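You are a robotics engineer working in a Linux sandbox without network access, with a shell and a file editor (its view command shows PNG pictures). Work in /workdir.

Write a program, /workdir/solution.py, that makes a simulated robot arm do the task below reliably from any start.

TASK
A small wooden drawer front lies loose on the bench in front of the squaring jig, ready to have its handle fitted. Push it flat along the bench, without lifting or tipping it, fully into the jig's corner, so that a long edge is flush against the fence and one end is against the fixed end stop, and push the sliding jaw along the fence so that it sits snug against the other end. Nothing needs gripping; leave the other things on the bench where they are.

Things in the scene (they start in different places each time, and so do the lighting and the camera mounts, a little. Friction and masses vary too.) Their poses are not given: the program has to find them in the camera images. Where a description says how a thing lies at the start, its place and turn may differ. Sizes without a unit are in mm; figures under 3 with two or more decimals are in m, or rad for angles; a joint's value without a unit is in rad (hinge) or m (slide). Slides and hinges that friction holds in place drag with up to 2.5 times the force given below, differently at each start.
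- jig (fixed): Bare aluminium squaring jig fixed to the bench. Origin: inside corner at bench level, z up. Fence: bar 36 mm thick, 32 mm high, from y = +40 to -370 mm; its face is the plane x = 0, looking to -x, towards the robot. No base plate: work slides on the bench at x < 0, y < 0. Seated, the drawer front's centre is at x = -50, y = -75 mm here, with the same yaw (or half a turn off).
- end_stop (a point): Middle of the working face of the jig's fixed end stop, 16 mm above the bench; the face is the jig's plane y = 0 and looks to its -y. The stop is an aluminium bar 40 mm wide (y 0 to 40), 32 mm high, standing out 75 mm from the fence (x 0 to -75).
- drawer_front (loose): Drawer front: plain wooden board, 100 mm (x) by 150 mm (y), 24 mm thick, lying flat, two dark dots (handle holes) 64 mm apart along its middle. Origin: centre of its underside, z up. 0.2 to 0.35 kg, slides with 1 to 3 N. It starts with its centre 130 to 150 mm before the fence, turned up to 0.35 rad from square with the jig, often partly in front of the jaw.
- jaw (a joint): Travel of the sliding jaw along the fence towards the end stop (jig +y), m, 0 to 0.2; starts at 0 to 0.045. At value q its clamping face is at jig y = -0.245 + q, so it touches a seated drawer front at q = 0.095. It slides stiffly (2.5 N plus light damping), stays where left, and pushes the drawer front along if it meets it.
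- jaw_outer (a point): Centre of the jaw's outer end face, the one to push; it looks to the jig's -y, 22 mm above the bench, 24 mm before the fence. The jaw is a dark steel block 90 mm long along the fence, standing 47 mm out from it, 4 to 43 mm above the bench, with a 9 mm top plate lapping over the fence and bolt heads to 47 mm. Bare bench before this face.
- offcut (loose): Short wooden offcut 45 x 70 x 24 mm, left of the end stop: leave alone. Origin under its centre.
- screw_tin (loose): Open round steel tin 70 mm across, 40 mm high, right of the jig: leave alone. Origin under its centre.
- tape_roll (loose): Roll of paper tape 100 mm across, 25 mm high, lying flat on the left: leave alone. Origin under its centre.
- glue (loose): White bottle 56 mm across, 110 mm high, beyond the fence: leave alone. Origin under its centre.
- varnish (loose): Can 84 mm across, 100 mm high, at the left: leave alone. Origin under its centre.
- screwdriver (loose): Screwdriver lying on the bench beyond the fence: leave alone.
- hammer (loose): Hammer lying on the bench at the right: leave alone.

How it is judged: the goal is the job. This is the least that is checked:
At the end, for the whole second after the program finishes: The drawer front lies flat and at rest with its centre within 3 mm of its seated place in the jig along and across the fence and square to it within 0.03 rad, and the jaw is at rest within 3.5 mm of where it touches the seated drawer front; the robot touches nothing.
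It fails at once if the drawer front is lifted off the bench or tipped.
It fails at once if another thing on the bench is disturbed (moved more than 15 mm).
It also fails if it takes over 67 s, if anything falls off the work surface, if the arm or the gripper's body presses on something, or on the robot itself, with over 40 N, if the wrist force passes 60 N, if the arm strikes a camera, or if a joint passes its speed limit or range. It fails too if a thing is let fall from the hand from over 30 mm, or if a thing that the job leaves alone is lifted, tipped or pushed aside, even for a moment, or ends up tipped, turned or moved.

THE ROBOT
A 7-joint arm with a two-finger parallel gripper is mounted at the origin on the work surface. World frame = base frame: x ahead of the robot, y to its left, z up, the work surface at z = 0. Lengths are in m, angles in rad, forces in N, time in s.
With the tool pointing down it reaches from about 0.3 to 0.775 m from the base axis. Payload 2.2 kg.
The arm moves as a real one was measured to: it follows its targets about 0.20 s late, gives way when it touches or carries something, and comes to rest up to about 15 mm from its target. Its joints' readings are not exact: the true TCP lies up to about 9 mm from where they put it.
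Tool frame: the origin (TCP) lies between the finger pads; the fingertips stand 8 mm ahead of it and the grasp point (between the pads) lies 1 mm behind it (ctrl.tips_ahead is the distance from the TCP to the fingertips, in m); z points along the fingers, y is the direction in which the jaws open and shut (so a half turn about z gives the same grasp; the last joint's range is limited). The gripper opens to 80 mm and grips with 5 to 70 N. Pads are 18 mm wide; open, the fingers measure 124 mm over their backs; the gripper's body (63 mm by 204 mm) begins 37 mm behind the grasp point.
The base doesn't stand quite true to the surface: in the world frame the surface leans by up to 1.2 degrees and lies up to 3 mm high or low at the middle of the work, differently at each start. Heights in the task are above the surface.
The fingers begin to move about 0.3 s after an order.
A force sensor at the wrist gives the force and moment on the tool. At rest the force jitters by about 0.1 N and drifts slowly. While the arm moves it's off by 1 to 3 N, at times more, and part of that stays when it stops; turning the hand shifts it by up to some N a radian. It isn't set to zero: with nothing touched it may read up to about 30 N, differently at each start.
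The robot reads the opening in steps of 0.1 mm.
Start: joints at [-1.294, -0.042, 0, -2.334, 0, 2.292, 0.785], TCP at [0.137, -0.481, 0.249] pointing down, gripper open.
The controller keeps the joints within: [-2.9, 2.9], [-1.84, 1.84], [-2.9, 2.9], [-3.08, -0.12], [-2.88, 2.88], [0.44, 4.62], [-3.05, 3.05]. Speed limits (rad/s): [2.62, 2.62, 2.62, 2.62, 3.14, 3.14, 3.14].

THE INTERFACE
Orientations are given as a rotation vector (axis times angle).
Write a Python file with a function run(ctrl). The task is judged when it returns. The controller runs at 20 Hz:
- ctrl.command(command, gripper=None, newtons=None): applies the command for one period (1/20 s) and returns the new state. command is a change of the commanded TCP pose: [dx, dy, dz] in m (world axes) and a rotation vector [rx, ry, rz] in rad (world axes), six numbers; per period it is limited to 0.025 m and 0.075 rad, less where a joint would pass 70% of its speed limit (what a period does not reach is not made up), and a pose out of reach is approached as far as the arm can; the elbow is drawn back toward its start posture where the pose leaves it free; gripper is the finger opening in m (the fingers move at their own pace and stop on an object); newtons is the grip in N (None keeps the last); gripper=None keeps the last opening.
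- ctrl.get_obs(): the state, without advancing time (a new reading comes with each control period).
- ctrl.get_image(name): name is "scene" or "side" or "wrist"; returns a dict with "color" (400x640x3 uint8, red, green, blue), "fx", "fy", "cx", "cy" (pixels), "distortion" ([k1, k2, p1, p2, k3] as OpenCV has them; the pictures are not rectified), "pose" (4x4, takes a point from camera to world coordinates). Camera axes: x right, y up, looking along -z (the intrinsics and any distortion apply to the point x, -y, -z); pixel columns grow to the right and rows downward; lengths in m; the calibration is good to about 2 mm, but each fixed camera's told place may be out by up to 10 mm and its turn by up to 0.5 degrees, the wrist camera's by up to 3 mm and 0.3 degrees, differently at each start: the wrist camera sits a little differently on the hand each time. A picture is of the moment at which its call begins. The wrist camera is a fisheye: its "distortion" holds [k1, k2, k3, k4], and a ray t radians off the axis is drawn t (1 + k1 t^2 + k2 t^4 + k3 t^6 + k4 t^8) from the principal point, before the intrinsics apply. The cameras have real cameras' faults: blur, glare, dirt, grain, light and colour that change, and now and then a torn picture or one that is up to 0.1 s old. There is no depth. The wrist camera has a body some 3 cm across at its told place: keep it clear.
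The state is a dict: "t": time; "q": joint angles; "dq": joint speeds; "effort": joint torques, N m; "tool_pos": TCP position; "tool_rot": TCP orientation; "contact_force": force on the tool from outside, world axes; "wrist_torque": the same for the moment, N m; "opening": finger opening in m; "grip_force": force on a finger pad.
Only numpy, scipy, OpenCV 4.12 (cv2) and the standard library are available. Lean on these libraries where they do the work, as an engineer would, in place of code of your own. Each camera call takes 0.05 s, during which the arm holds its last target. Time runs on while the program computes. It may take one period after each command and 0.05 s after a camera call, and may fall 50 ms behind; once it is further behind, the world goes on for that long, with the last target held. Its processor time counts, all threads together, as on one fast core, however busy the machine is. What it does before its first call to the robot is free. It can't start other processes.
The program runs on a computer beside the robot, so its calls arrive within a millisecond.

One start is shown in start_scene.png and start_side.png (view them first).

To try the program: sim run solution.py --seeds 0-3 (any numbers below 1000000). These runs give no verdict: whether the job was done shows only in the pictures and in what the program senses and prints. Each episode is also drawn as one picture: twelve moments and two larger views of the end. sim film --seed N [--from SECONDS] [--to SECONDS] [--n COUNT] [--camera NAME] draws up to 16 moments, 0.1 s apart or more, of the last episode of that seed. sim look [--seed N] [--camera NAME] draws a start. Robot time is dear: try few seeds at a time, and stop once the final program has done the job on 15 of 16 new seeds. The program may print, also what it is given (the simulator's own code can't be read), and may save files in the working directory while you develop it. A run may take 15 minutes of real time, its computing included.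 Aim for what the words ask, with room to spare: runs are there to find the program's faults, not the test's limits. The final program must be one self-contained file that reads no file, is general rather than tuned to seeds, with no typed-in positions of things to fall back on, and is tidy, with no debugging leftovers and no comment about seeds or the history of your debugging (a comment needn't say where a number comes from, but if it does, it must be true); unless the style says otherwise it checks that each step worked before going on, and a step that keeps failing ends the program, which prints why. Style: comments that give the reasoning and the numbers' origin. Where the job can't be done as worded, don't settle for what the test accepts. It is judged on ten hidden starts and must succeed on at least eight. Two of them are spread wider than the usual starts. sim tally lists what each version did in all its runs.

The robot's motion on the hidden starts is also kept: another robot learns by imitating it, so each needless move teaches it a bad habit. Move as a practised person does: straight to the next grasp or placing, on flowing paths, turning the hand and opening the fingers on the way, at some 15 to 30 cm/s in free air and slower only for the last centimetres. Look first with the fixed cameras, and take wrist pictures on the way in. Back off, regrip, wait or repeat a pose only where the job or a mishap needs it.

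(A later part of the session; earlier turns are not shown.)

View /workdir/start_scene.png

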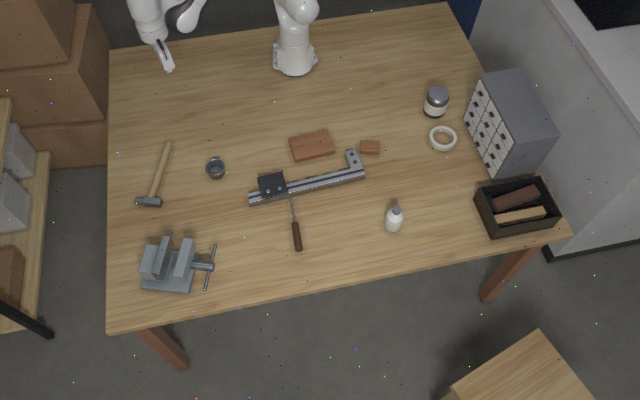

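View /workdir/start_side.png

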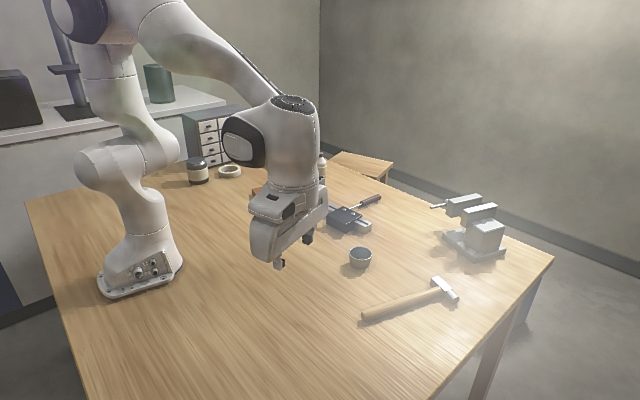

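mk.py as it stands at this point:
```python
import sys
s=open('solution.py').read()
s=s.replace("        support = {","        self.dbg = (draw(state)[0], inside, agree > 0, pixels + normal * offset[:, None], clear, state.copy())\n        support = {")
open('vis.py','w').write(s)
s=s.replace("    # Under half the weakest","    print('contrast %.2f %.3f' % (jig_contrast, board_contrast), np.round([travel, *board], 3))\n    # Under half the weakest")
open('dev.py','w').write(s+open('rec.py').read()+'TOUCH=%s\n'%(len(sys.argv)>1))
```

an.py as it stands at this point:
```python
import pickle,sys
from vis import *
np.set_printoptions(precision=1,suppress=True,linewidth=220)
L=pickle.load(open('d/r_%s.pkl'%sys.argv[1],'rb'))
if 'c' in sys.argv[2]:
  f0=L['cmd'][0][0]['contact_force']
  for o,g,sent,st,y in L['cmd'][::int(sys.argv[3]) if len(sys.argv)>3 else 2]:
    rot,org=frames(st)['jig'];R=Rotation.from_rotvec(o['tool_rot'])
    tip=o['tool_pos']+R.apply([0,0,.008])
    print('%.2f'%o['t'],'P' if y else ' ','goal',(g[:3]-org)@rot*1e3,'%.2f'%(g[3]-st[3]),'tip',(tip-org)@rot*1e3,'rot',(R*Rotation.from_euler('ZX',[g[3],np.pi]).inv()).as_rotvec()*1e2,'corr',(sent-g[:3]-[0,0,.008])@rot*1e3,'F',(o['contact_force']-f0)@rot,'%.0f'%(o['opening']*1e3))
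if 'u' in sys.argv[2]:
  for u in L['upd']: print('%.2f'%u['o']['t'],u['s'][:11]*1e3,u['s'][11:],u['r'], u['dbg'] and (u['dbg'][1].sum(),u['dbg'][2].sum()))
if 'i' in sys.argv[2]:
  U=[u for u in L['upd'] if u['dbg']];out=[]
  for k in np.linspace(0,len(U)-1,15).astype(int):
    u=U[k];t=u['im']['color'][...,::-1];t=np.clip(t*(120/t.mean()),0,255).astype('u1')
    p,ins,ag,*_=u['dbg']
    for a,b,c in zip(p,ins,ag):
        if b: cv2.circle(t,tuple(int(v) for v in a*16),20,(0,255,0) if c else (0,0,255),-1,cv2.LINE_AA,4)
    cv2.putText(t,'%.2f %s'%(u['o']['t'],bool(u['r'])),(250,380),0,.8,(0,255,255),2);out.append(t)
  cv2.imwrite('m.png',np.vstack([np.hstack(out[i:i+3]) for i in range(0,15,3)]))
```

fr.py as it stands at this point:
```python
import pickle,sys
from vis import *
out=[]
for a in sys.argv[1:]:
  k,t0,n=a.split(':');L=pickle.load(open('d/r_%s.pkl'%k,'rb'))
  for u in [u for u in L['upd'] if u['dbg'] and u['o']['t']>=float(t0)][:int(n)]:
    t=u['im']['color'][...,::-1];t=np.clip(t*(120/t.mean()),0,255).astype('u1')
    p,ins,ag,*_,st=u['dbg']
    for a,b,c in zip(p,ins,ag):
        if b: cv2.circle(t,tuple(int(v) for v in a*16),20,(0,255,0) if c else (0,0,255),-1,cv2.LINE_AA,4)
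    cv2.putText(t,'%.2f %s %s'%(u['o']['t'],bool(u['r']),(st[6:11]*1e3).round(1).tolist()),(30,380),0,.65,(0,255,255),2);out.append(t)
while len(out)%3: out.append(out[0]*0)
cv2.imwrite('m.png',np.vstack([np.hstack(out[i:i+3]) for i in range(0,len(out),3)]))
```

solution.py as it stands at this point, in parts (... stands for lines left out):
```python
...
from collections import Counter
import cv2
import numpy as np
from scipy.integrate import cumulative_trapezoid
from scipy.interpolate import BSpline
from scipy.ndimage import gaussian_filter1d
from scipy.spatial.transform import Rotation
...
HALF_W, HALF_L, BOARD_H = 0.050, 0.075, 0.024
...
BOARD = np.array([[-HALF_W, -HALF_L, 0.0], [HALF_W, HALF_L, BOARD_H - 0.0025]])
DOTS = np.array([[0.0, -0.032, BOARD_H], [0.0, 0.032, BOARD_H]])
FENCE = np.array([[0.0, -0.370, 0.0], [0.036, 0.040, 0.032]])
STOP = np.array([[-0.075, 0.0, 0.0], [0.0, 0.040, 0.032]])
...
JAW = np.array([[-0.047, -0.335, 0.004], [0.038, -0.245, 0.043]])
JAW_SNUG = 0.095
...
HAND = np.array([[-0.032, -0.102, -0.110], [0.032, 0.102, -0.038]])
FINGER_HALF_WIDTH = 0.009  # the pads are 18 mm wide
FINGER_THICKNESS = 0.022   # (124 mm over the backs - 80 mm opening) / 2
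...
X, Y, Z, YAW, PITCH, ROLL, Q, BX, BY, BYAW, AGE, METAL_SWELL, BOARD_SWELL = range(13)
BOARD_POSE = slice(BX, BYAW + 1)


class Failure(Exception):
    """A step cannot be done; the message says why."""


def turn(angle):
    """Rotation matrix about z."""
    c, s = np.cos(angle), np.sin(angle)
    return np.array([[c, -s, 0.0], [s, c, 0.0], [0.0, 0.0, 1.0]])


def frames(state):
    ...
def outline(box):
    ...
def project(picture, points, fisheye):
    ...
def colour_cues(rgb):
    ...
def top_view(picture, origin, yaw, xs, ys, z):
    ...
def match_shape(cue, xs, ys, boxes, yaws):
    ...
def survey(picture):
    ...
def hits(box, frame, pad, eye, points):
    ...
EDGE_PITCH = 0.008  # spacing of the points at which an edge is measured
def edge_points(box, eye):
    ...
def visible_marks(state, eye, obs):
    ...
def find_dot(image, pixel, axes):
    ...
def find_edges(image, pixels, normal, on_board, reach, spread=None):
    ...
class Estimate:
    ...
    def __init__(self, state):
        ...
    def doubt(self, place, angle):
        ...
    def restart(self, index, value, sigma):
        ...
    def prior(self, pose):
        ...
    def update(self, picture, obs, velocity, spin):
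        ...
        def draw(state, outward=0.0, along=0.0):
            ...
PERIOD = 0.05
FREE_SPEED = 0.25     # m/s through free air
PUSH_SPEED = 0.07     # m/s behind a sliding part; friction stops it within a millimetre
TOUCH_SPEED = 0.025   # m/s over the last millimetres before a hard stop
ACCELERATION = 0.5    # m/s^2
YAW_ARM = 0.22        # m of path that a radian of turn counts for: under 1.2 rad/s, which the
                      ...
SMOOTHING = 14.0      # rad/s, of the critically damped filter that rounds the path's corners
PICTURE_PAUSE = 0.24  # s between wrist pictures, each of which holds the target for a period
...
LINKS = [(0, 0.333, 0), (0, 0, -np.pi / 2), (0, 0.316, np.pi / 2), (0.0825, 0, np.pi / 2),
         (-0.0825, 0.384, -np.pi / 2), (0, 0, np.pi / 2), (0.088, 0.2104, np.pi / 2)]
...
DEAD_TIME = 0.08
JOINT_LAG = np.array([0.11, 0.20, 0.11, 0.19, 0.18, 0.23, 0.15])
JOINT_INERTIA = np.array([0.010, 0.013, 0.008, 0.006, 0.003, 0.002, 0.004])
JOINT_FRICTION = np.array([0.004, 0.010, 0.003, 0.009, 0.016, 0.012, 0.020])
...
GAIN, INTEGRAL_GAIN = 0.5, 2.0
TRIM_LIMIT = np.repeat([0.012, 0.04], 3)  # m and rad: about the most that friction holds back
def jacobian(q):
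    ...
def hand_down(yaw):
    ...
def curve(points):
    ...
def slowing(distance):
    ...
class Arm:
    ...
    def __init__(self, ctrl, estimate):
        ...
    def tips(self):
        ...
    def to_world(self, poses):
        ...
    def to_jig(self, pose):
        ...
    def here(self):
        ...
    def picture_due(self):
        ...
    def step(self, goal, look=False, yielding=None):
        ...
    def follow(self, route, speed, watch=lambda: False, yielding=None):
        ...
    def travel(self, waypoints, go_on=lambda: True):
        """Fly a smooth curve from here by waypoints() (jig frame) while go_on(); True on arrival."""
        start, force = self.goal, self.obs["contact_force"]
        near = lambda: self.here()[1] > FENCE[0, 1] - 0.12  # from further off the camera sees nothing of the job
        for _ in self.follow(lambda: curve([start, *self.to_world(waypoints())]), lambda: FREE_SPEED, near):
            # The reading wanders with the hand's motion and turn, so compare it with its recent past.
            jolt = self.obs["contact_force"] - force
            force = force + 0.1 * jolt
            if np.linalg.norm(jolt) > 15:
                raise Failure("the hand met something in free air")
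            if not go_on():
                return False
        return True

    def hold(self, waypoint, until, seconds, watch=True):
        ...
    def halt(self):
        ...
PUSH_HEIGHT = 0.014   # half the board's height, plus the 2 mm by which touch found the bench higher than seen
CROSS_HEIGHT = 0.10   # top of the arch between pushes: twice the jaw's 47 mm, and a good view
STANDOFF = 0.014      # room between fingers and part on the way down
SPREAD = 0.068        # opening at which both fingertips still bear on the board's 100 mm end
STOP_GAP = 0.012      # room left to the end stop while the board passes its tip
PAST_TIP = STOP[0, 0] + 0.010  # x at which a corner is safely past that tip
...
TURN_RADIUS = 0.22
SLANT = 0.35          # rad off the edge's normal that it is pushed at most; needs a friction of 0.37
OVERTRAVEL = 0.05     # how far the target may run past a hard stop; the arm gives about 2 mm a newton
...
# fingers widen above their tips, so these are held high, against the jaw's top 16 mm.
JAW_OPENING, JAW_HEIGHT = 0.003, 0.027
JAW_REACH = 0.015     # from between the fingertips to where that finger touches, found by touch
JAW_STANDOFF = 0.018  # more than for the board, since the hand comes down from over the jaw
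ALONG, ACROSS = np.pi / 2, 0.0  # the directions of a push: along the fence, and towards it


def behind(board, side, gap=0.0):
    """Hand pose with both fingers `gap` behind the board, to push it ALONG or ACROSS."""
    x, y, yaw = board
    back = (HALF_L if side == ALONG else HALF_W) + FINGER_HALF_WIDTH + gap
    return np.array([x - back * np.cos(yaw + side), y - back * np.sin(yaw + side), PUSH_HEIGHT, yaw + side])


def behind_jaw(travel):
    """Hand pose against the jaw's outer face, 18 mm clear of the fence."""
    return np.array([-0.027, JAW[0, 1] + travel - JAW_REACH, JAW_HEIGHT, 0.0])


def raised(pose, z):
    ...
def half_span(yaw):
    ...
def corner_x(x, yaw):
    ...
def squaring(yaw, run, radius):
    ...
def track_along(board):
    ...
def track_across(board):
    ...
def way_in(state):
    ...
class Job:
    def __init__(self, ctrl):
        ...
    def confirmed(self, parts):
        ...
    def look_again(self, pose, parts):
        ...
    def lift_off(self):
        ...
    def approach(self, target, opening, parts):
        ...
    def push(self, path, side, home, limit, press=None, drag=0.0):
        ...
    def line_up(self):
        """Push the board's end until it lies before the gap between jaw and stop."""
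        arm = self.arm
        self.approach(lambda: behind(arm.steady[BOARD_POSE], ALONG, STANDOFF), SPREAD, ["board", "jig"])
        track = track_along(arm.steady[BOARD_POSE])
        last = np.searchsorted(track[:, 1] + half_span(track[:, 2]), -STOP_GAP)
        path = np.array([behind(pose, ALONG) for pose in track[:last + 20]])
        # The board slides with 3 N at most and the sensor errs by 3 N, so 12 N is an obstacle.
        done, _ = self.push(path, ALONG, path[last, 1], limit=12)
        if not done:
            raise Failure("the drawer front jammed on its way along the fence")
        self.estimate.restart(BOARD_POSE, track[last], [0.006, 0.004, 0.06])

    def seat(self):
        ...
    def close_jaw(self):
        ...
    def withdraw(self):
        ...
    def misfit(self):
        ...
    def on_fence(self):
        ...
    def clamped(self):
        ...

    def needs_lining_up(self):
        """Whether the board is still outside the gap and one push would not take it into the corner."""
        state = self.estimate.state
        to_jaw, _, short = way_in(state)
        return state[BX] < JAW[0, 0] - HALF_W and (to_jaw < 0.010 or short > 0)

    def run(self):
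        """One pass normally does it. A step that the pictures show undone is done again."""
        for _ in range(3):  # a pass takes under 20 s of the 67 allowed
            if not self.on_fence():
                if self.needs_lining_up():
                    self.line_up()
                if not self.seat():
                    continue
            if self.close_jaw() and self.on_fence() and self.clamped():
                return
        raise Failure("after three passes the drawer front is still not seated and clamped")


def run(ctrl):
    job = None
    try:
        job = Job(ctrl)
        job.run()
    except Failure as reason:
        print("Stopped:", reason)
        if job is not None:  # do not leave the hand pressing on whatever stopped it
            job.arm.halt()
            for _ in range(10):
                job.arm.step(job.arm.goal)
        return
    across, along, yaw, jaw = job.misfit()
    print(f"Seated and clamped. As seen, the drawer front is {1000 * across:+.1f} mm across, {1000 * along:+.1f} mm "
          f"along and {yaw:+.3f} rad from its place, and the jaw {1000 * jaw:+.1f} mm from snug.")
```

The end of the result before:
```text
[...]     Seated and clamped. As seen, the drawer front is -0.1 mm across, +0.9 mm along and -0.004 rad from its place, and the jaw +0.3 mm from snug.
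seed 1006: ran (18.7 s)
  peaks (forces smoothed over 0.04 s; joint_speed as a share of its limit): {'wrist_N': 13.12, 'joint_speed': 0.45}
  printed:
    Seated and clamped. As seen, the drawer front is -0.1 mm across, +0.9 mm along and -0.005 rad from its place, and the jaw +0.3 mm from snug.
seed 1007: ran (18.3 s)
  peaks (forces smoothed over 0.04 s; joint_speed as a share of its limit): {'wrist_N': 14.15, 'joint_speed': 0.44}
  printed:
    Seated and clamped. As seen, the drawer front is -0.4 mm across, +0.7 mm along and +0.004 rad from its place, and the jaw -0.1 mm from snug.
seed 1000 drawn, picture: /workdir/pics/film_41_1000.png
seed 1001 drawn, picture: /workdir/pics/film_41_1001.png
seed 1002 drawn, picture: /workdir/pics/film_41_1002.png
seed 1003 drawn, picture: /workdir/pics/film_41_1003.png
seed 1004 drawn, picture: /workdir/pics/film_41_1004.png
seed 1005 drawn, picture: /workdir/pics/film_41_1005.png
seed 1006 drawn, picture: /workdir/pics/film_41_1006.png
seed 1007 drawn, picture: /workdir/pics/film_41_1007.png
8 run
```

```bash
cd /workdir; python3 mk.py; sim run dev.py --seeds 1003 | tee o.txt; k=$(grep -o 'log [0-9]*' o.txt | cut -d' ' -f2); python3 an.py $k u; python3 an.py $k c 1 | tail -50; python3 fr.py $k:0:15
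```

View /workdir/m.png

```text
seed 1003: ran (6.55 s)
  peaks (forces smoothed over 0.04 s; joint_speed as a share of its limit): {'wrist_N': 20.2, 'joint_speed': 0.25}
  printed:
    contrast 0.18 0.103 [ 0.033 -0.137 -0.155  0.315]
    Stopped: the hand met something in free air
    log 145187 pictures 8 / 9
seed 1003 drawn, picture: /workdir/pics/film_42_1003.png
1 run
2.20 [ 561.1  193.1   -2.9   65.2   -1.9   -2.3   33.  -135.4 -158.3  337.6  -12.8] [ 0.  -0.1] {'board': 1} (np.int64(42), np.int64(40))
2.50 [ 561.1  193.1   -2.9   65.2   -1.9   -2.3   33.  -135.4 -158.3  337.6    0. ] [0. 0.] {} (np.int64(24), np.int64(21))
2.80 [ 566.4  188.7   -0.6   67.7   -2.6   -5.6   33.  -138.4 -156.   332.6   -8.6] [ 0.5 -0.1] {'board': 2, 'jig': 1} (np.int64(24), np.int64(23))
3.10 [ 572.4  187.9   -2.5   66.2   -3.9   -4.7   36.2 -136.9 -153.6  327.8   -7.9] [ 0.8 -0.8] {'board': 3, 'jig': 2} (np.int64(46), np.int64(43))
3.40 [ 576.7  187.    -5.8   68.6  -12.4   -3.4   35.5 -139.6 -151.4  321.9    9.7] [ 0.5 -0.5] {'board': 4, 'jig': 3, 'jaw': 1} (np.int64(71), np.int64(63))
3.70 [ 575.1  189.    -4.3   68.1  -11.6   -8.    34.7 -138.4 -152.4  320.7   -7.9] [0.6 0.3] {'board': 5, 'jig': 4, 'jaw': 2} (np.int64(91), np.int64(88))
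4.00 [ 573.   190.7   -0.7   71.8  -10.9   -6.5   34.3 -136.4 -152.9  319.3  -11.8] [ 0.4 -0.2] {'board': 6, 'jig': 5, 'jaw': 2} (np.int64(102), np.int64(95))
4.30 [ 572.   190.8    0.5   67.7  -19.5  -10.8   33.6 -135.3 -153.9  319.6  -12.4] [ 0.6 -0.4] {'board': 7, 'jig': 6, 'jaw': 2} (np.int64(99), np.int64(93))
4.60 [ 571.2  190.7    1.2   66.7  -18.8  -10.2   33.6 -135.2 -154.   319.4   -4.4] [-0.5  0.5] {'board': 8, 'jig': 7, 'jaw': 2} (np.int64(82), np.int64(59))
2.30   goal [-280.8 -454.9  197.4] 0.44 tip [-290.  -462.6  198.9] rot [-0.   0.1 -8. ] corr [ 7.8 12.1 -9.6] F [-1.1 -0.8 -2.5] 68
2.35   goal [-276.8 -449.1  196.4] 0.49 tip [-286.4 -454.7  197.7] rot [ 0.   0.1 -8.2] corr [12.8  9.3 -6.6] F [ 0.1 -0.6 -1.5] 68
2.40   goal [-272.3 -443.8  195.1] 0.53 tip [-282.9 -447.8  196.5] rot [ 0.   0.2 -8.2] corr [15.6  6.4 -3.4] F [-0.2 -1.   0.9] 68
2.45   goal [-267.5 -438.9  193.7] 0.58 tip [-278.6 -442.3  195.5] rot [-0.1  0.2 -7.9] corr [16.8  5.1 -2.2] F [-0.2 -2.5 -1.1] 68
2.55   goal [-255.8 -428.4  190.3] 0.68 tip [-267.7 -434.2  194.1] rot [-0.7 -0.6 -8.3] corr [14.9  3.7 -1.4] F [-1.2 -1.4 -0. ] 68
2.60   goal [-251.  -423.6  188.9] 0.73 tip [-261.8 -429.8  193.5] rot [-1.  -1.  -7.3] corr [15.5  4.7 -2.3] F [-0.8  0.5  0.3] 68
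2.65   goal [-246.3 -418.9  187.4] 0.77 tip [-256.1 -425.3  192.6] rot [-1.1 -1.2 -7.3] corr [16.9  6.7 -3.7] F [ 0.6 -0.9 -0.8] 68
2.70   goal [-241.5 -414.1  186. ] 0.82 tip [-251.1 -420.8  191.6] rot [-1.1 -1.2 -7.4] corr [17.1  7.2 -4.4] F [-0.9 -0.9 -1.6] 68
2.75   goal [-236.6 -409.3  184.4] 0.86 tip [-246.2 -416.2  190.2] rot [-0.9 -1.1 -7.3] corr [17.3  7.5 -5. ] F [-0.6 -1.   0.7] 68
2.85   goal [-226.8 -397.   179.9] 0.96 tip [-237.5 -405.3  185.7] rot [-0.6 -0.8 -8.2] corr [15.9  5.9 -5.5] F [-0.9 -0.8 -0.3] 68
2.90   goal [-223.1 -391.3  177.8] 1.01 tip [-232.8 -399.   182.9] rot [-0.5 -0.7 -7.4] corr [17.2  5.5 -4.3] F [ 0.3 -0.5  1.5] 68
2.95   goal [-219.1 -386.   176. ] 1.05 tip [-228.  -392.9  180.1] rot [-0.4 -0.7 -7.4] corr [18.6  6.9 -5. ] F [ 0.6 -0.5 -1.6] 68
3.00   goal [-214.7 -380.9  174.3] 1.09 tip [-223.2 -387.4  177.7] rot [-0.3 -0.6 -7.4] corr [18.7  7.  -5.1] F [0.7 0.9 0.6] 68
3.05   goal [-210.1 -375.7  172.6] 1.14 tip [-218.4 -382.2  175.6] rot [-0.1 -0.6 -7.1] corr [18.6  6.9 -5.2] F [ 0.5 -0.7  0.4] 68
3.15   goal [-200.2 -364.   169.4] 1.24 tip [-209.3 -371.9  173. ] rot [ 0.1 -0.5 -7.7] corr [16.8  4.9 -5.6] F [-0.3 -1.6  0.2] 68
3.20   goal [-196.3 -358.7  168.1] 1.28 tip [-204.7 -366.3  171.8] rot [ 0.2 -0.6 -6.8] corr [18.3  5.9 -6.9] F [1.1 0.5 0.1] 68
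3.25   goal [-191.9 -353.4  166.4] 1.32 tip [-199.9 -360.5  170.4] rot [ 0.3 -0.6 -6.8] corr [19.8  7.5 -8.5] F [-0.8  0.3 -0. ] 68
3.30   goal [-187.1 -348.1  164.6] 1.36 tip [-195.3 -355.1  168.8] rot [ 0.5 -0.6 -6.8] corr [20.   7.3 -8.8] F [-2.6 -0.1 -1.4] 68
3.35   goal [-181.9 -342.7  162.5] 1.41 tip [-190.5 -349.7  167. ] rot [ 0.5 -0.6 -6.5] corr [20.1  7.1 -9. ] F [-2.3 -0.5 -1.5] 68
3.45   goal [-170.7 -329.9  158.6] 1.50 tip [-180.7 -338.6  164. ] rot [ 0.4 -0.5 -7.1] corr [18.2  4.7 -9. ] F [-3.5 -2.  -0.2] 68
3.50   goal [-166.4 -324.2  157. ] 1.54 tip [-175.4 -332.7  162.6] rot [ 0.1 -0.5 -6.1] corr [ 18.6   6.1 -11.1] F [-0.9 -1.9  0.8] 68
3.55   goal [-161.9 -318.6  154.9] 1.58 tip [-170.2 -326.5  160.6] rot [ 0.1 -0.5 -6. ] corr [ 19.7   8.4 -13.6] F [-0.1 -1.2 -0.9] 68
3.60   goal [-157.2 -312.9  152.2] 1.62 tip [-165.3 -320.8  158.2] rot [ 0.  -0.4 -6. ] corr [ 20.    8.7 -14.5] F [-0.2  0.8 -0.4] 68
3.65   goal [-152.3 -307.1  149.1] 1.66 tip [-160.6 -315.1  155.3] rot [ 0.  -0.4 -5.8] corr [ 20.2   8.9 -15.2] F [ 1.2  0.4 -1.5] 68
3.75   goal [-140.3 -294.2  139.5] 1.75 tip [-150.  -304.3  147.2] rot [ 0.  -0.3 -6.2] corr [ 19.    7.  -16.3] F [-0.6 -0.7 -1.7] 68
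3.80   goal [-135.2 -288.7  134.9] 1.79 tip [-144.1 -298.6  142.5] rot [-0.2 -0.4 -5. ] corr [ 19.5   9.  -16.1] F [-0.5  0.4 -0.6] 68
3.85   goal [-130.4 -282.9  129.9] 1.82 tip [-138.3 -292.4  137.4] rot [-0.1 -0.4 -4.4] corr [ 18.7  12.3 -22.7] F [ 0.2 -0.2 -0.9] 68
3.90   goal [-125.9 -276.9  123.8] 1.84 tip [-133.2 -286.3  132.3] rot [-0.  -0.3 -3.7] corr [ 16.7  12.2 -27.8] F [0.5 0.8 0.4] 68
3.95   goal [-121.9 -271.   116.6] 1.86 tip [-128.5 -280.2  126.7] rot [ 0.  -0.2 -2.6] corr [ 15.3  10.7 -30.4] F [ 0.1  0.2 -1.3] 68
4.05   goal [-115.1 -260.2   96.6] 1.88 tip [-120.2 -267.4  111.7] rot [ 0.4 -0.2 -0.9] corr [ 13.5   5.7 -31. ] F [-0.2 -0.6 -0.1] 68
4.10   goal [-112.7 -256.6   87.6] 1.88 tip [-116.  -261.8  102. ] rot [ 0.4 -0.7 -0.7] corr [ 14.    1.3 -24.6] F [-0.3  0.5  2. ] 68
4.15   goal [-110.9 -253.8   79.2] 1.89 tip [-113.  -256.6   91.4] rot [ 0.5 -0.9 -0.7] corr [ 12.    1.4 -26.6] F [ 0.6  2.2 -1.5] 68
4.20   goal [-109.4 -251.5   71.1] 1.89 tip [-110.8 -252.9   81.4] rot [ 0.7 -1.  -0.7] corr [ 10.8   0.4 -25.5] F [ 0.9  1.7 -1.6] 68
4.25   goal [-108.3 -249.8   63.4] 1.89 tip [-109.3 -250.4   72.3] rot [ 0.8 -1.  -0.7] corr [ 10.   -0.6 -23.4] F [ 0.8  0.6 -1.3] 68
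4.35   goal [-106.4 -247.8   47.2] 1.89 tip [-107.3 -247.8   56. ] rot [ 0.9 -0.5 -0.6] corr [  9.   -1.8 -19.6] F [0.3 0.2 0.2] 68
4.40   goal [-105.6 -247.4   40.7] 1.89 tip [-106.1 -247.6   48.4] rot [ 0.9 -0.4 -0.4] corr [  9.8  -2.6 -12.7] F [ 0.7 -0.1  0.7] 68
4.45   goal [-105.1 -247.1   35.1] 1.89 tip [-105.4 -247.4   41.4] rot [ 0.9 -0.2 -0.3] corr [  8.4  -1.9 -13.1] F [0.  0.5 0.5] 68
4.50   goal [-104.8 -247.    30.2] 1.89 tip [-104.6 -247.4   35.7] rot [ 0.9 -0.2 -0.2] corr [  7.7  -1.7 -11.5] F [-1.1  0.7 -0.3] 68
4.55   goal [-104.7 -246.9   25.9] 1.89 tip [-104.  -247.4   31. ] rot [ 0.8 -0.1 -0.2] corr [ 7.2 -1.6 -9.7] F [-0.   1.1 -0.2] 68
4.65   goal [-104.4 -246.8   18.9] 1.89 tip [-103.4 -247.3   23.7] rot [ 0.7  0.  -0.2] corr [ 6.9 -1.8 -4.8] F [-6.  -0.1 14.1] 68
4.70   goal [-103.2 -247.4   23.5] 1.89 tip [-102.8 -247.5   23.6] rot [ 0.4 -0.3 -0.1] corr [ 0.3 -2.3  1.5] F [-10.8   1.   13.1] 68
4.75   goal [-102.9 -247.4   23.3] 1.89 tip [-102.8 -247.6   23.6] rot [ 0.3 -0.3  0. ] corr [ 0.2 -2.2  1.4] F [-5.7  0.   7.6] 68
4.80   goal [-102.8 -247.5   23.2] 1.89 tip [-102.7 -247.7   23.6] rot [ 0.2 -0.2  0. ] corr [ 0.2 -2.2  1.3] F [-4.3  0.6  5.8] 68
4.85   goal [-102.7 -247.5   23.1] 1.89 tip [-102.8 -247.8   23.8] rot [ 0.2 -0.1  0. ] corr [ 0.3 -2.2  1.2] F [-2.2  0.4  3.4] 68
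4.90   goal [-102.6 -247.5   23. ] 1.89 tip [-102.8 -247.8   23.7] rot [ 0.2 -0.   0. ] corr [ 0.4 -2.1  1. ] F [-1.7  0.6  3.2] 68
4.95   goal [-102.5 -247.5   23. ] 1.89 tip [-102.7 -247.8   23.7] rot [ 0.2 -0.   0. ] corr [ 0.4 -2.1  0.9] F [-2.   0.5  3.3] 68
5.00   goal [-102.4 -247.5   22.9] 1.89 tip [-102.6 -247.8   23.6] rot [ 0.2 -0.   0. ] corr [ 0.5 -2.1  0.8] F [-1.9  0.5  3.4] 68
5.05   goal [-102.4 -247.6   22.9] 1.89 tip [-102.6 -247.9   23.6] rot [ 0.2 -0.   0. ] corr [ 0.5 -2.   0.7] F [-1.8  0.7  3.5] 68
5.10   goal [-102.4 -247.6   22.9] 1.89 tip [-102.6 -247.9   23.5] rot [ 0.1 -0.   0.1] corr [ 0.5 -2.   0.7] F [-1.6  0.6  3.6] 68
5.15   goal [-102.3 -247.6   22.8] 1.89 tip [-102.6 -247.9   23.5] rot [ 0.1 -0.   0.1] corr [ 0.5 -1.9  0.6] F [-1.6  0.4  3.7] 68
```

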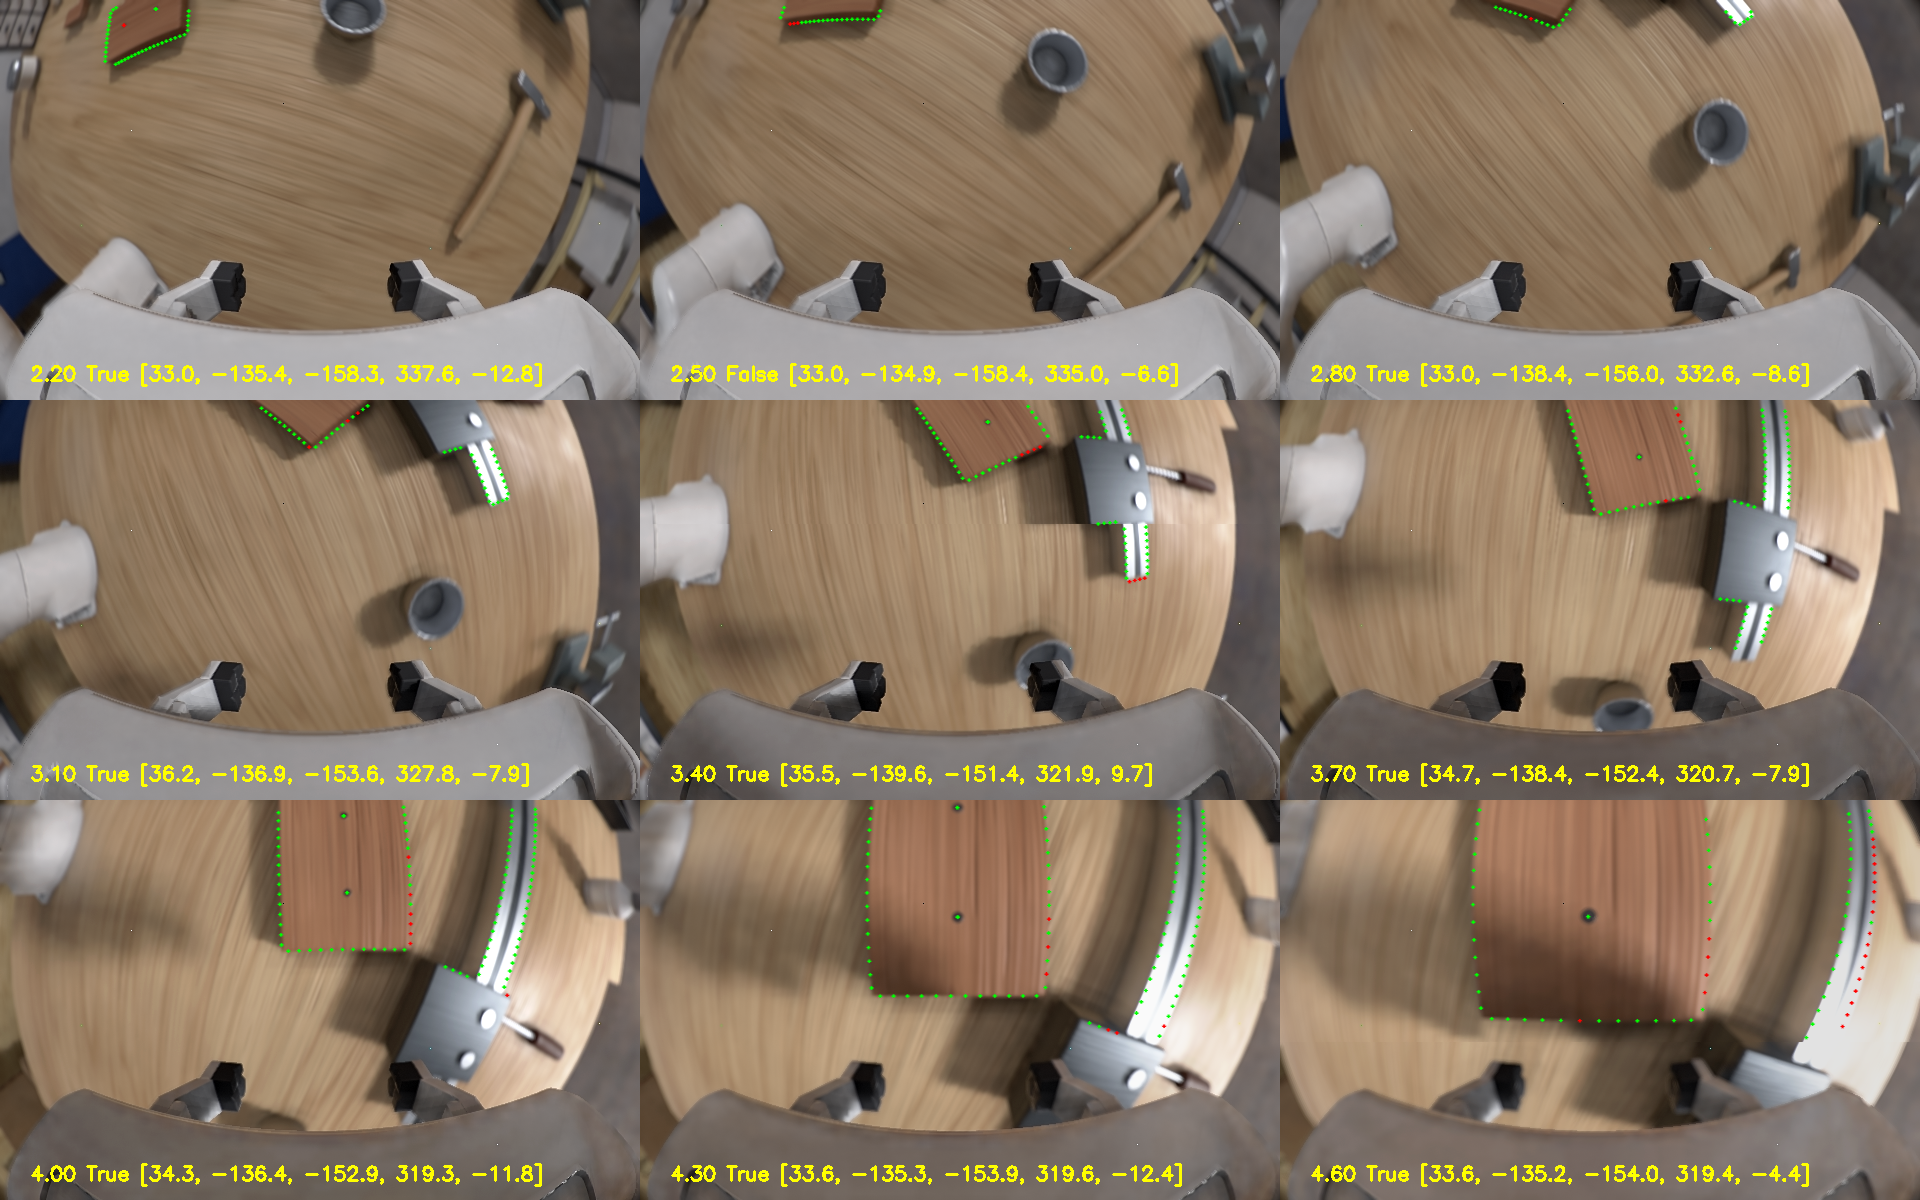

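```bash
cd /workdir; python3 - <<'E'
s=open('solution.py').read()
s=s.replace('''def turn(angle):''','''class Bump(Failure):
    """The hand met something where it should have been in free air."""


def turn(angle):''',1)
s=s.replace('raise Failure("the hand met something in free air")','raise Bump("the hand met something in free air")')
a=s.index("def behind(board");b=s.index("def behind_jaw")
s=s[:a]+'''def behind(board, side, gap=0.0, left=0.0):
    """Hand pose with both fingers `gap` behind the board, to push it ALONG or ACROSS; the
    hand is `left` of the board's centre line."""
    x, y, yaw = board
    back = (HALF_L if side == ALONG else HALF_W) + FINGER_HALF_WIDTH + gap
    return np.r_[[x, y, PUSH_HEIGHT] + turn(yaw + side) @ [-back, left, 0.0], yaw + side]


def room_beside_jaw(board):
    """Behind the board's end: how far from its centre line the pad of the finger nearer
    the fence may be, so that the finger's back stays 10 mm clear of the jaw."""
    x, _, _, _ = behind(board, ALONG, STANDOFF + FINGER_HALF_WIDTH)
    return (JAW[0, 0] - 0.010 - x) / np.cos(board[2]) - FINGER_THICKNESS


'''+s[b:]
s=s.replace('''        self.approach(lambda: behind(arm.steady[BOARD_POSE], ALONG, STANDOFF), SPREAD, ["board", "jig"])
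''','''        # A board turned anticlockwise has its end close to the jaw. It is the finger further
        # from the fence that turns such a board square, so that one keeps its place and the other
        # comes in, 5 mm more than the survey asks but never past the centre line.
        opening = SPREAD / 2 + np.clip(room_beside_jaw(arm.steady[BOARD_POSE]) - 0.005, 0.004, SPREAD / 2)

        def left():
            """If the wrist pictures show less room, move over, while 7 mm of the far finger bear."""
            needed = opening / 2 - room_beside_jaw(arm.steady[BOARD_POSE])
            return np.clip(needed, (SPREAD - opening) / 2, HALF_W - 0.007 - opening / 2)

        self.approach(lambda: behind(arm.steady[BOARD_POSE], ALONG, STANDOFF, left()), opening, ["board", "jig"])
''')
s=s.replace("[behind(pose, ALONG) for pose in track[:last + 20]]","[behind(pose, ALONG, left=left()) for pose in track[:last + 20]]")
a=s.index("    def run(self):");b=s.index("def run(ctrl)")
s=s[:a]+'''    def one_pass(self):
        """Do the steps that are still needed; True if the job is then felt and seen to be done."""
        if not self.on_fence():
            if self.needs_lining_up():
                self.line_up()
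            if not self.seat():
                return False
        return self.close_jaw() and self.on_fence() and self.clamped()

    def run(self):
        """One pass normally does it. After a mishap the next pass lifts off and looks afresh."""
        for _ in range(3):  # a pass takes under 20 s of the 67 allowed
            try:
                if self.one_pass():
                    return
                trouble = "the drawer front is not seated and clamped"
            except Bump as bump:
                trouble = str(bump)
                self.arm.halt()
                self.estimate.seen.clear()
                self.estimate.doubt(0.007, 0.05)
            print("Pass not completed:", trouble)
        raise Failure("three passes failed; in the last, " + trouble)


'''+s[b:]
s=s.replace('''        start, force = self.goal, self.obs["contact_force"]
''','''        start, force = self.goal, self.obs["contact_force"]
        loaded_until = self.obs["t"] + 0.5  # a contact that is being left may still unload
''').replace("if np.linalg.norm(jolt) > 15:",'if np.linalg.norm(jolt) > 15 and self.obs["t"] > loaded_until:')
open('solution.py','w').write(s)
E
python3 mk.py; python3 - <<'E'
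from vis import *
# offline: least distance between finger boxes and the jaw over whole line-up pushes
worst=[]
for x in (-.125,-.13,-.14,-.155):
  for th in (-.45,-.35,-.2,0,.2,.35,.45):
    m=1
    for y in (-.2,-.17,-.14,-.115):
      b=np.array([x,y,th]);op=SPREAD/2+np.clip(room_beside_jaw(b)-.005,.004,SPREAD/2);lf=np.clip(op/2-room_beside_jaw(b),(SPREAD-op)/2,.043-op/2)
      tr=track_along(b);last=np.searchsorted(tr[:,1]+half_span(tr[:,2]),-STOP_GAP)
      for p in [behind(b,ALONG,STANDOFF,lf),behind(tr[last],ALONG,STANDOFF+.005,lf)]+[behind(q,ALONG,0,lf) for q in tr[:last]]:
        c=np.array([[a,-(op/2+.022),0] for a in (-.01,0,.01)])@turn(p[3]).T+p[:3]
        m=min(m,np.maximum(-.047-c[:,0],c[:,1]+.2).min())
    print('%d/%d'%(m*1e3,op*1e3),end='  ')
  print(x)
E
sim run dev.py --seeds 1003 | tee o.txt; k=$(grep -o 'log [0-9]*' o.txt | cut -d' ' -f2); python3 an.py $k c 2 | awk '$1>4.2 && $1<7.4'; python3 fr.py $k:4.2:6
```

View /workdir/m.png

```text
0/68  8/68  17/68  22/68  14/54  14/40  9/38  -0.125
5/68  13/68  22/68  27/68  14/59  14/45  12/38  -0.13
15/68  23/68  32/68  37/68  16/68  14/56  14/47  -0.14
30/68  38/68  47/68  52/68  31/68  18/68  14/64  -0.155
seed 1003: ran (19.55 s)
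  peaks (forces smoothed over 0.04 s; joint_speed as a share of its limit): {'wrist_N': 14.47, 'joint_speed': 0.46}
  printed:
    contrast 0.18 0.103 [ 0.033 -0.137 -0.155  0.315]
    push 4.8-7.0 [571.9, 190.8, 0.4, 66.3, -17.9, -11.2, 33.5, -135.3, -154.0, 317.1] [9, 7, 2] True to_go 3.2 z 10.8..16.2
    push 9.7-12.4 [567.6, 194.7, 8.8, 64.0, -14.0, 12.7, 35.5, -147.5, -91.5, 17.8] [9, 9, 3] True to_go -3.3 z 10.4..15.6
    push 14.5-16.9 [568.2, 190.8, 3.5, 58.2, -11.7, 9.6, 36.9, -50.5, -71.2, -4.4] [7, 6, 6] True to_go 0.3 z 26.2..27.7
    Seated and clamped. As seen, the drawer front is -0.3 mm across, +1.2 mm along and +0.000 rad from its place, and the jaw +0.3 mm from snug.
    log 145187 pictures 30 / 30
seed 1003 drawn, picture: /workdir/pics/film_43_1003.png
1 run
4.25   goal [-113.6 -251.6   61.4] 1.89 tip [-114.4 -251.9   70.2] rot [ 0.8 -1.  -0.7] corr [  9.9  -0.6 -23. ] F [ 0.8  0.6 -1.4] 57
4.40   goal [-111.1 -249.4   39.2] 1.89 tip [-111.5 -249.5   46.8] rot [ 0.9 -0.4 -0.4] corr [  9.7  -2.5 -12.3] F [ 0.6 -0.1  0.7] 57
4.50   goal [-110.4 -249.    29. ] 1.89 tip [-110.1 -249.4   34.5] rot [ 0.9 -0.2 -0.2] corr [  7.5  -1.7 -11.1] F [-1.1  0.7 -0.2] 57
4.65   goal [-110.1 -249.    18.4] 1.89 tip [-109.1 -249.4   22.8] rot [ 0.7  0.1 -0.2] corr [ 6.7 -1.8 -4. ] F [-0.4 -0.4  0.4] 57
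4.75   goal [-109.7 -249.1   15.2] 1.89 tip [-108.9 -249.1   17.9] rot [ 0.5  0.3 -0.2] corr [ 2.3 -1.8 -1.4] F [-0.2 -0.  -0.8] 57
4.85 P goal [-109.9 -248.2   14.1] 1.89 tip [-109.3 -248.9   15.8] rot [ 0.4  0.6 -0.1] corr [-2.4  3.2 -0.3] F [ 0.   0.  -0.1] 57
4.95 P goal [-111.  -244.7   13.7] 1.89 tip [-109.6 -248.3   14.9] rot [ 0.3  0.7 -0.2] corr [-2.4  5.9  3.3] F [-0.5  0.   0.1] 57
5.05 P goal [-112.9 -239.6   13.6] 1.89 tip [-109.9 -245.2   14.3] rot [ 0.2  0.8 -0.2] corr [-3.7  4.1  3.9] F [0.  0.2 0.9] 57
5.15 P goal [-115.4 -234.8   13.6] 1.87 tip [-110.4 -239.9   13.4] rot [0.  0.6 0.4] corr [-5.5  2.5  4.1] F [ 0.1 -0.4 -0.5] 57
5.25 P goal [-118.3 -230.4   13.6] 1.86 tip [-112.6 -235.1   11.8] rot [-0.1  0.4  0.5] corr [-6.8  2.1  4.8] F [-0.4  0.4 -0.1] 57
5.35 P goal [-121.3 -226.1   13.5] 1.84 tip [-116.1 -231.9   10.8] rot [-0.2  0.3  0.7] corr [-7.4  2.   5.9] F [0.2 0.1 0.4] 57
5.45 P goal [-124.2 -221.9   13.5] 1.82 tip [-119.7 -229.6   11.1] rot [-0.3  0.2  0.8] corr [-7.6  2.   6.5] F [ 0.  -2.  -0.5] 57
5.55 P goal [-127.1 -217.6   13.5] 1.79 tip [-123.5 -226.2   11.3] rot [-0.2  0.3  0.8] corr [-7.5  2.   6.7] F [-0.4 -1.3 -0.8] 57
5.65 P goal [-129.9 -213.2   13.5] 1.77 tip [-127.  -221.8   11.6] rot [-0.1  0.4  0.9] corr [-7.2  2.   7. ] F [-0.   0.4 -0.7] 57
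5.75 P goal [-132.6 -208.8   13.5] 1.75 tip [-130.  -217.2   11.9] rot [-0.1  0.3  1.1] corr [-7.1  1.9  7.1] F [ 0.   0.  -0.3] 57
5.85 P goal [-135.2 -204.3   13.5] 1.73 tip [-132.7 -212.6   12.2] rot [-0.1  0.3  1.2] corr [-7.   1.9  7.2] F [ 0.2  0.3 -0.6] 57
5.95 P goal [-137.7 -199.8   13.5] 1.71 tip [-135.3 -208.    12.4] rot [-0.1  0.3  1.3] corr [-7.   1.8  7.2] F [-0.1  0.5 -0.5] 57
6.05 P goal [-140.1 -195.2   13.5] 1.69 tip [-137.9 -203.4   12.5] rot [-0.1  0.3  1.3] corr [-6.9  1.8  7.2] F [ 0.6 -1.3 -1.2] 57
6.15 P goal [-142.4 -190.6   13.5] 1.67 tip [-140.4 -198.9   12.7] rot [-0.1  0.3  1.3] corr [-6.9  1.8  7.2] F [ 0.1 -0.5 -0.9] 57
6.25 P goal [-144.6 -185.9   13.5] 1.64 tip [-142.8 -194.5   12.8] rot [-0.1  0.3  1.4] corr [-6.8  1.8  7.2] F [-0.6 -0.6 -1. ] 57
6.35 P goal [-146.6 -181.3   13.5] 1.62 tip [-145.1 -189.9   12.9] rot [-0.1  0.3  1.4] corr [-6.6  1.5  7.1] F [-0.4 -0.7  0.4] 57
6.45 P goal [-148.5 -177.    13.5] 1.60 tip [-147.2 -185.3   13. ] rot [-0.1  0.3  1.2] corr [-6.3  0.3  6.6] F [ 0.2 -0.7 -0.4] 57
6.55 P goal [-149.8 -173.8   13.5] 1.59 tip [-149.1 -181.1   13.1] rot [-0.1  0.3  0.9] corr [-5.9 -0.6  5.8] F [ 0.1 -0.3 -0.5] 57
6.65 P goal [-150.6 -171.4   13.5] 1.58 tip [-150.5 -177.9   13.1] rot [-0.1  0.4  0.7] corr [-5.3 -0.1  5.3] F [0.3 0.2 0.1] 57
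6.75 P goal [-151.1 -169.1   13.5] 1.57 tip [-151.3 -175.5   13.2] rot [-0.2  0.5  0.6] corr [-4.2  0.9  4.9] F [-0.4 -1.2  0.4] 57
6.85   goal [-151.4 -176.9   13.2] 1.57 tip [-151.4 -173.3   13.2] rot [-0.2  0.5  0.7] corr [ -2.8 -13.8   4.8] F [-0.2 -1.2  1.1] 57
6.95   goal [-151.4 -183.3   13.2] 1.57 tip [-151.4 -173.2   13.2] rot [-0.3  0.5  0.9] corr [-2.3 -6.6  4.8] F [-0.4  1.5  0.3] 57
7.05   goal [-151.4 -186.5   13.2] 1.57 tip [-151.7 -179.6   13.1] rot [-0.3  0.5  2. ] corr [-2.6 -8.1  4.7] F [-1.8  1.2  0.1] 57
7.20   goal [-152.3 -187.3   15.7] 1.57 tip [-152.7 -189.3   12.6] rot [-0.4  0.3  1.5] corr [-3.7 -5.6 16.7] F [ 0.  -1.  -0.6] 57
7.30   goal [-152.6 -187.2   21.2] 1.57 tip [-150.7 -192.9   15.9] rot [-0.4 -0.6  0.8] corr [-4.1 -2.9 25.6] F [-0.1 -0.5 -2. ] 57
```

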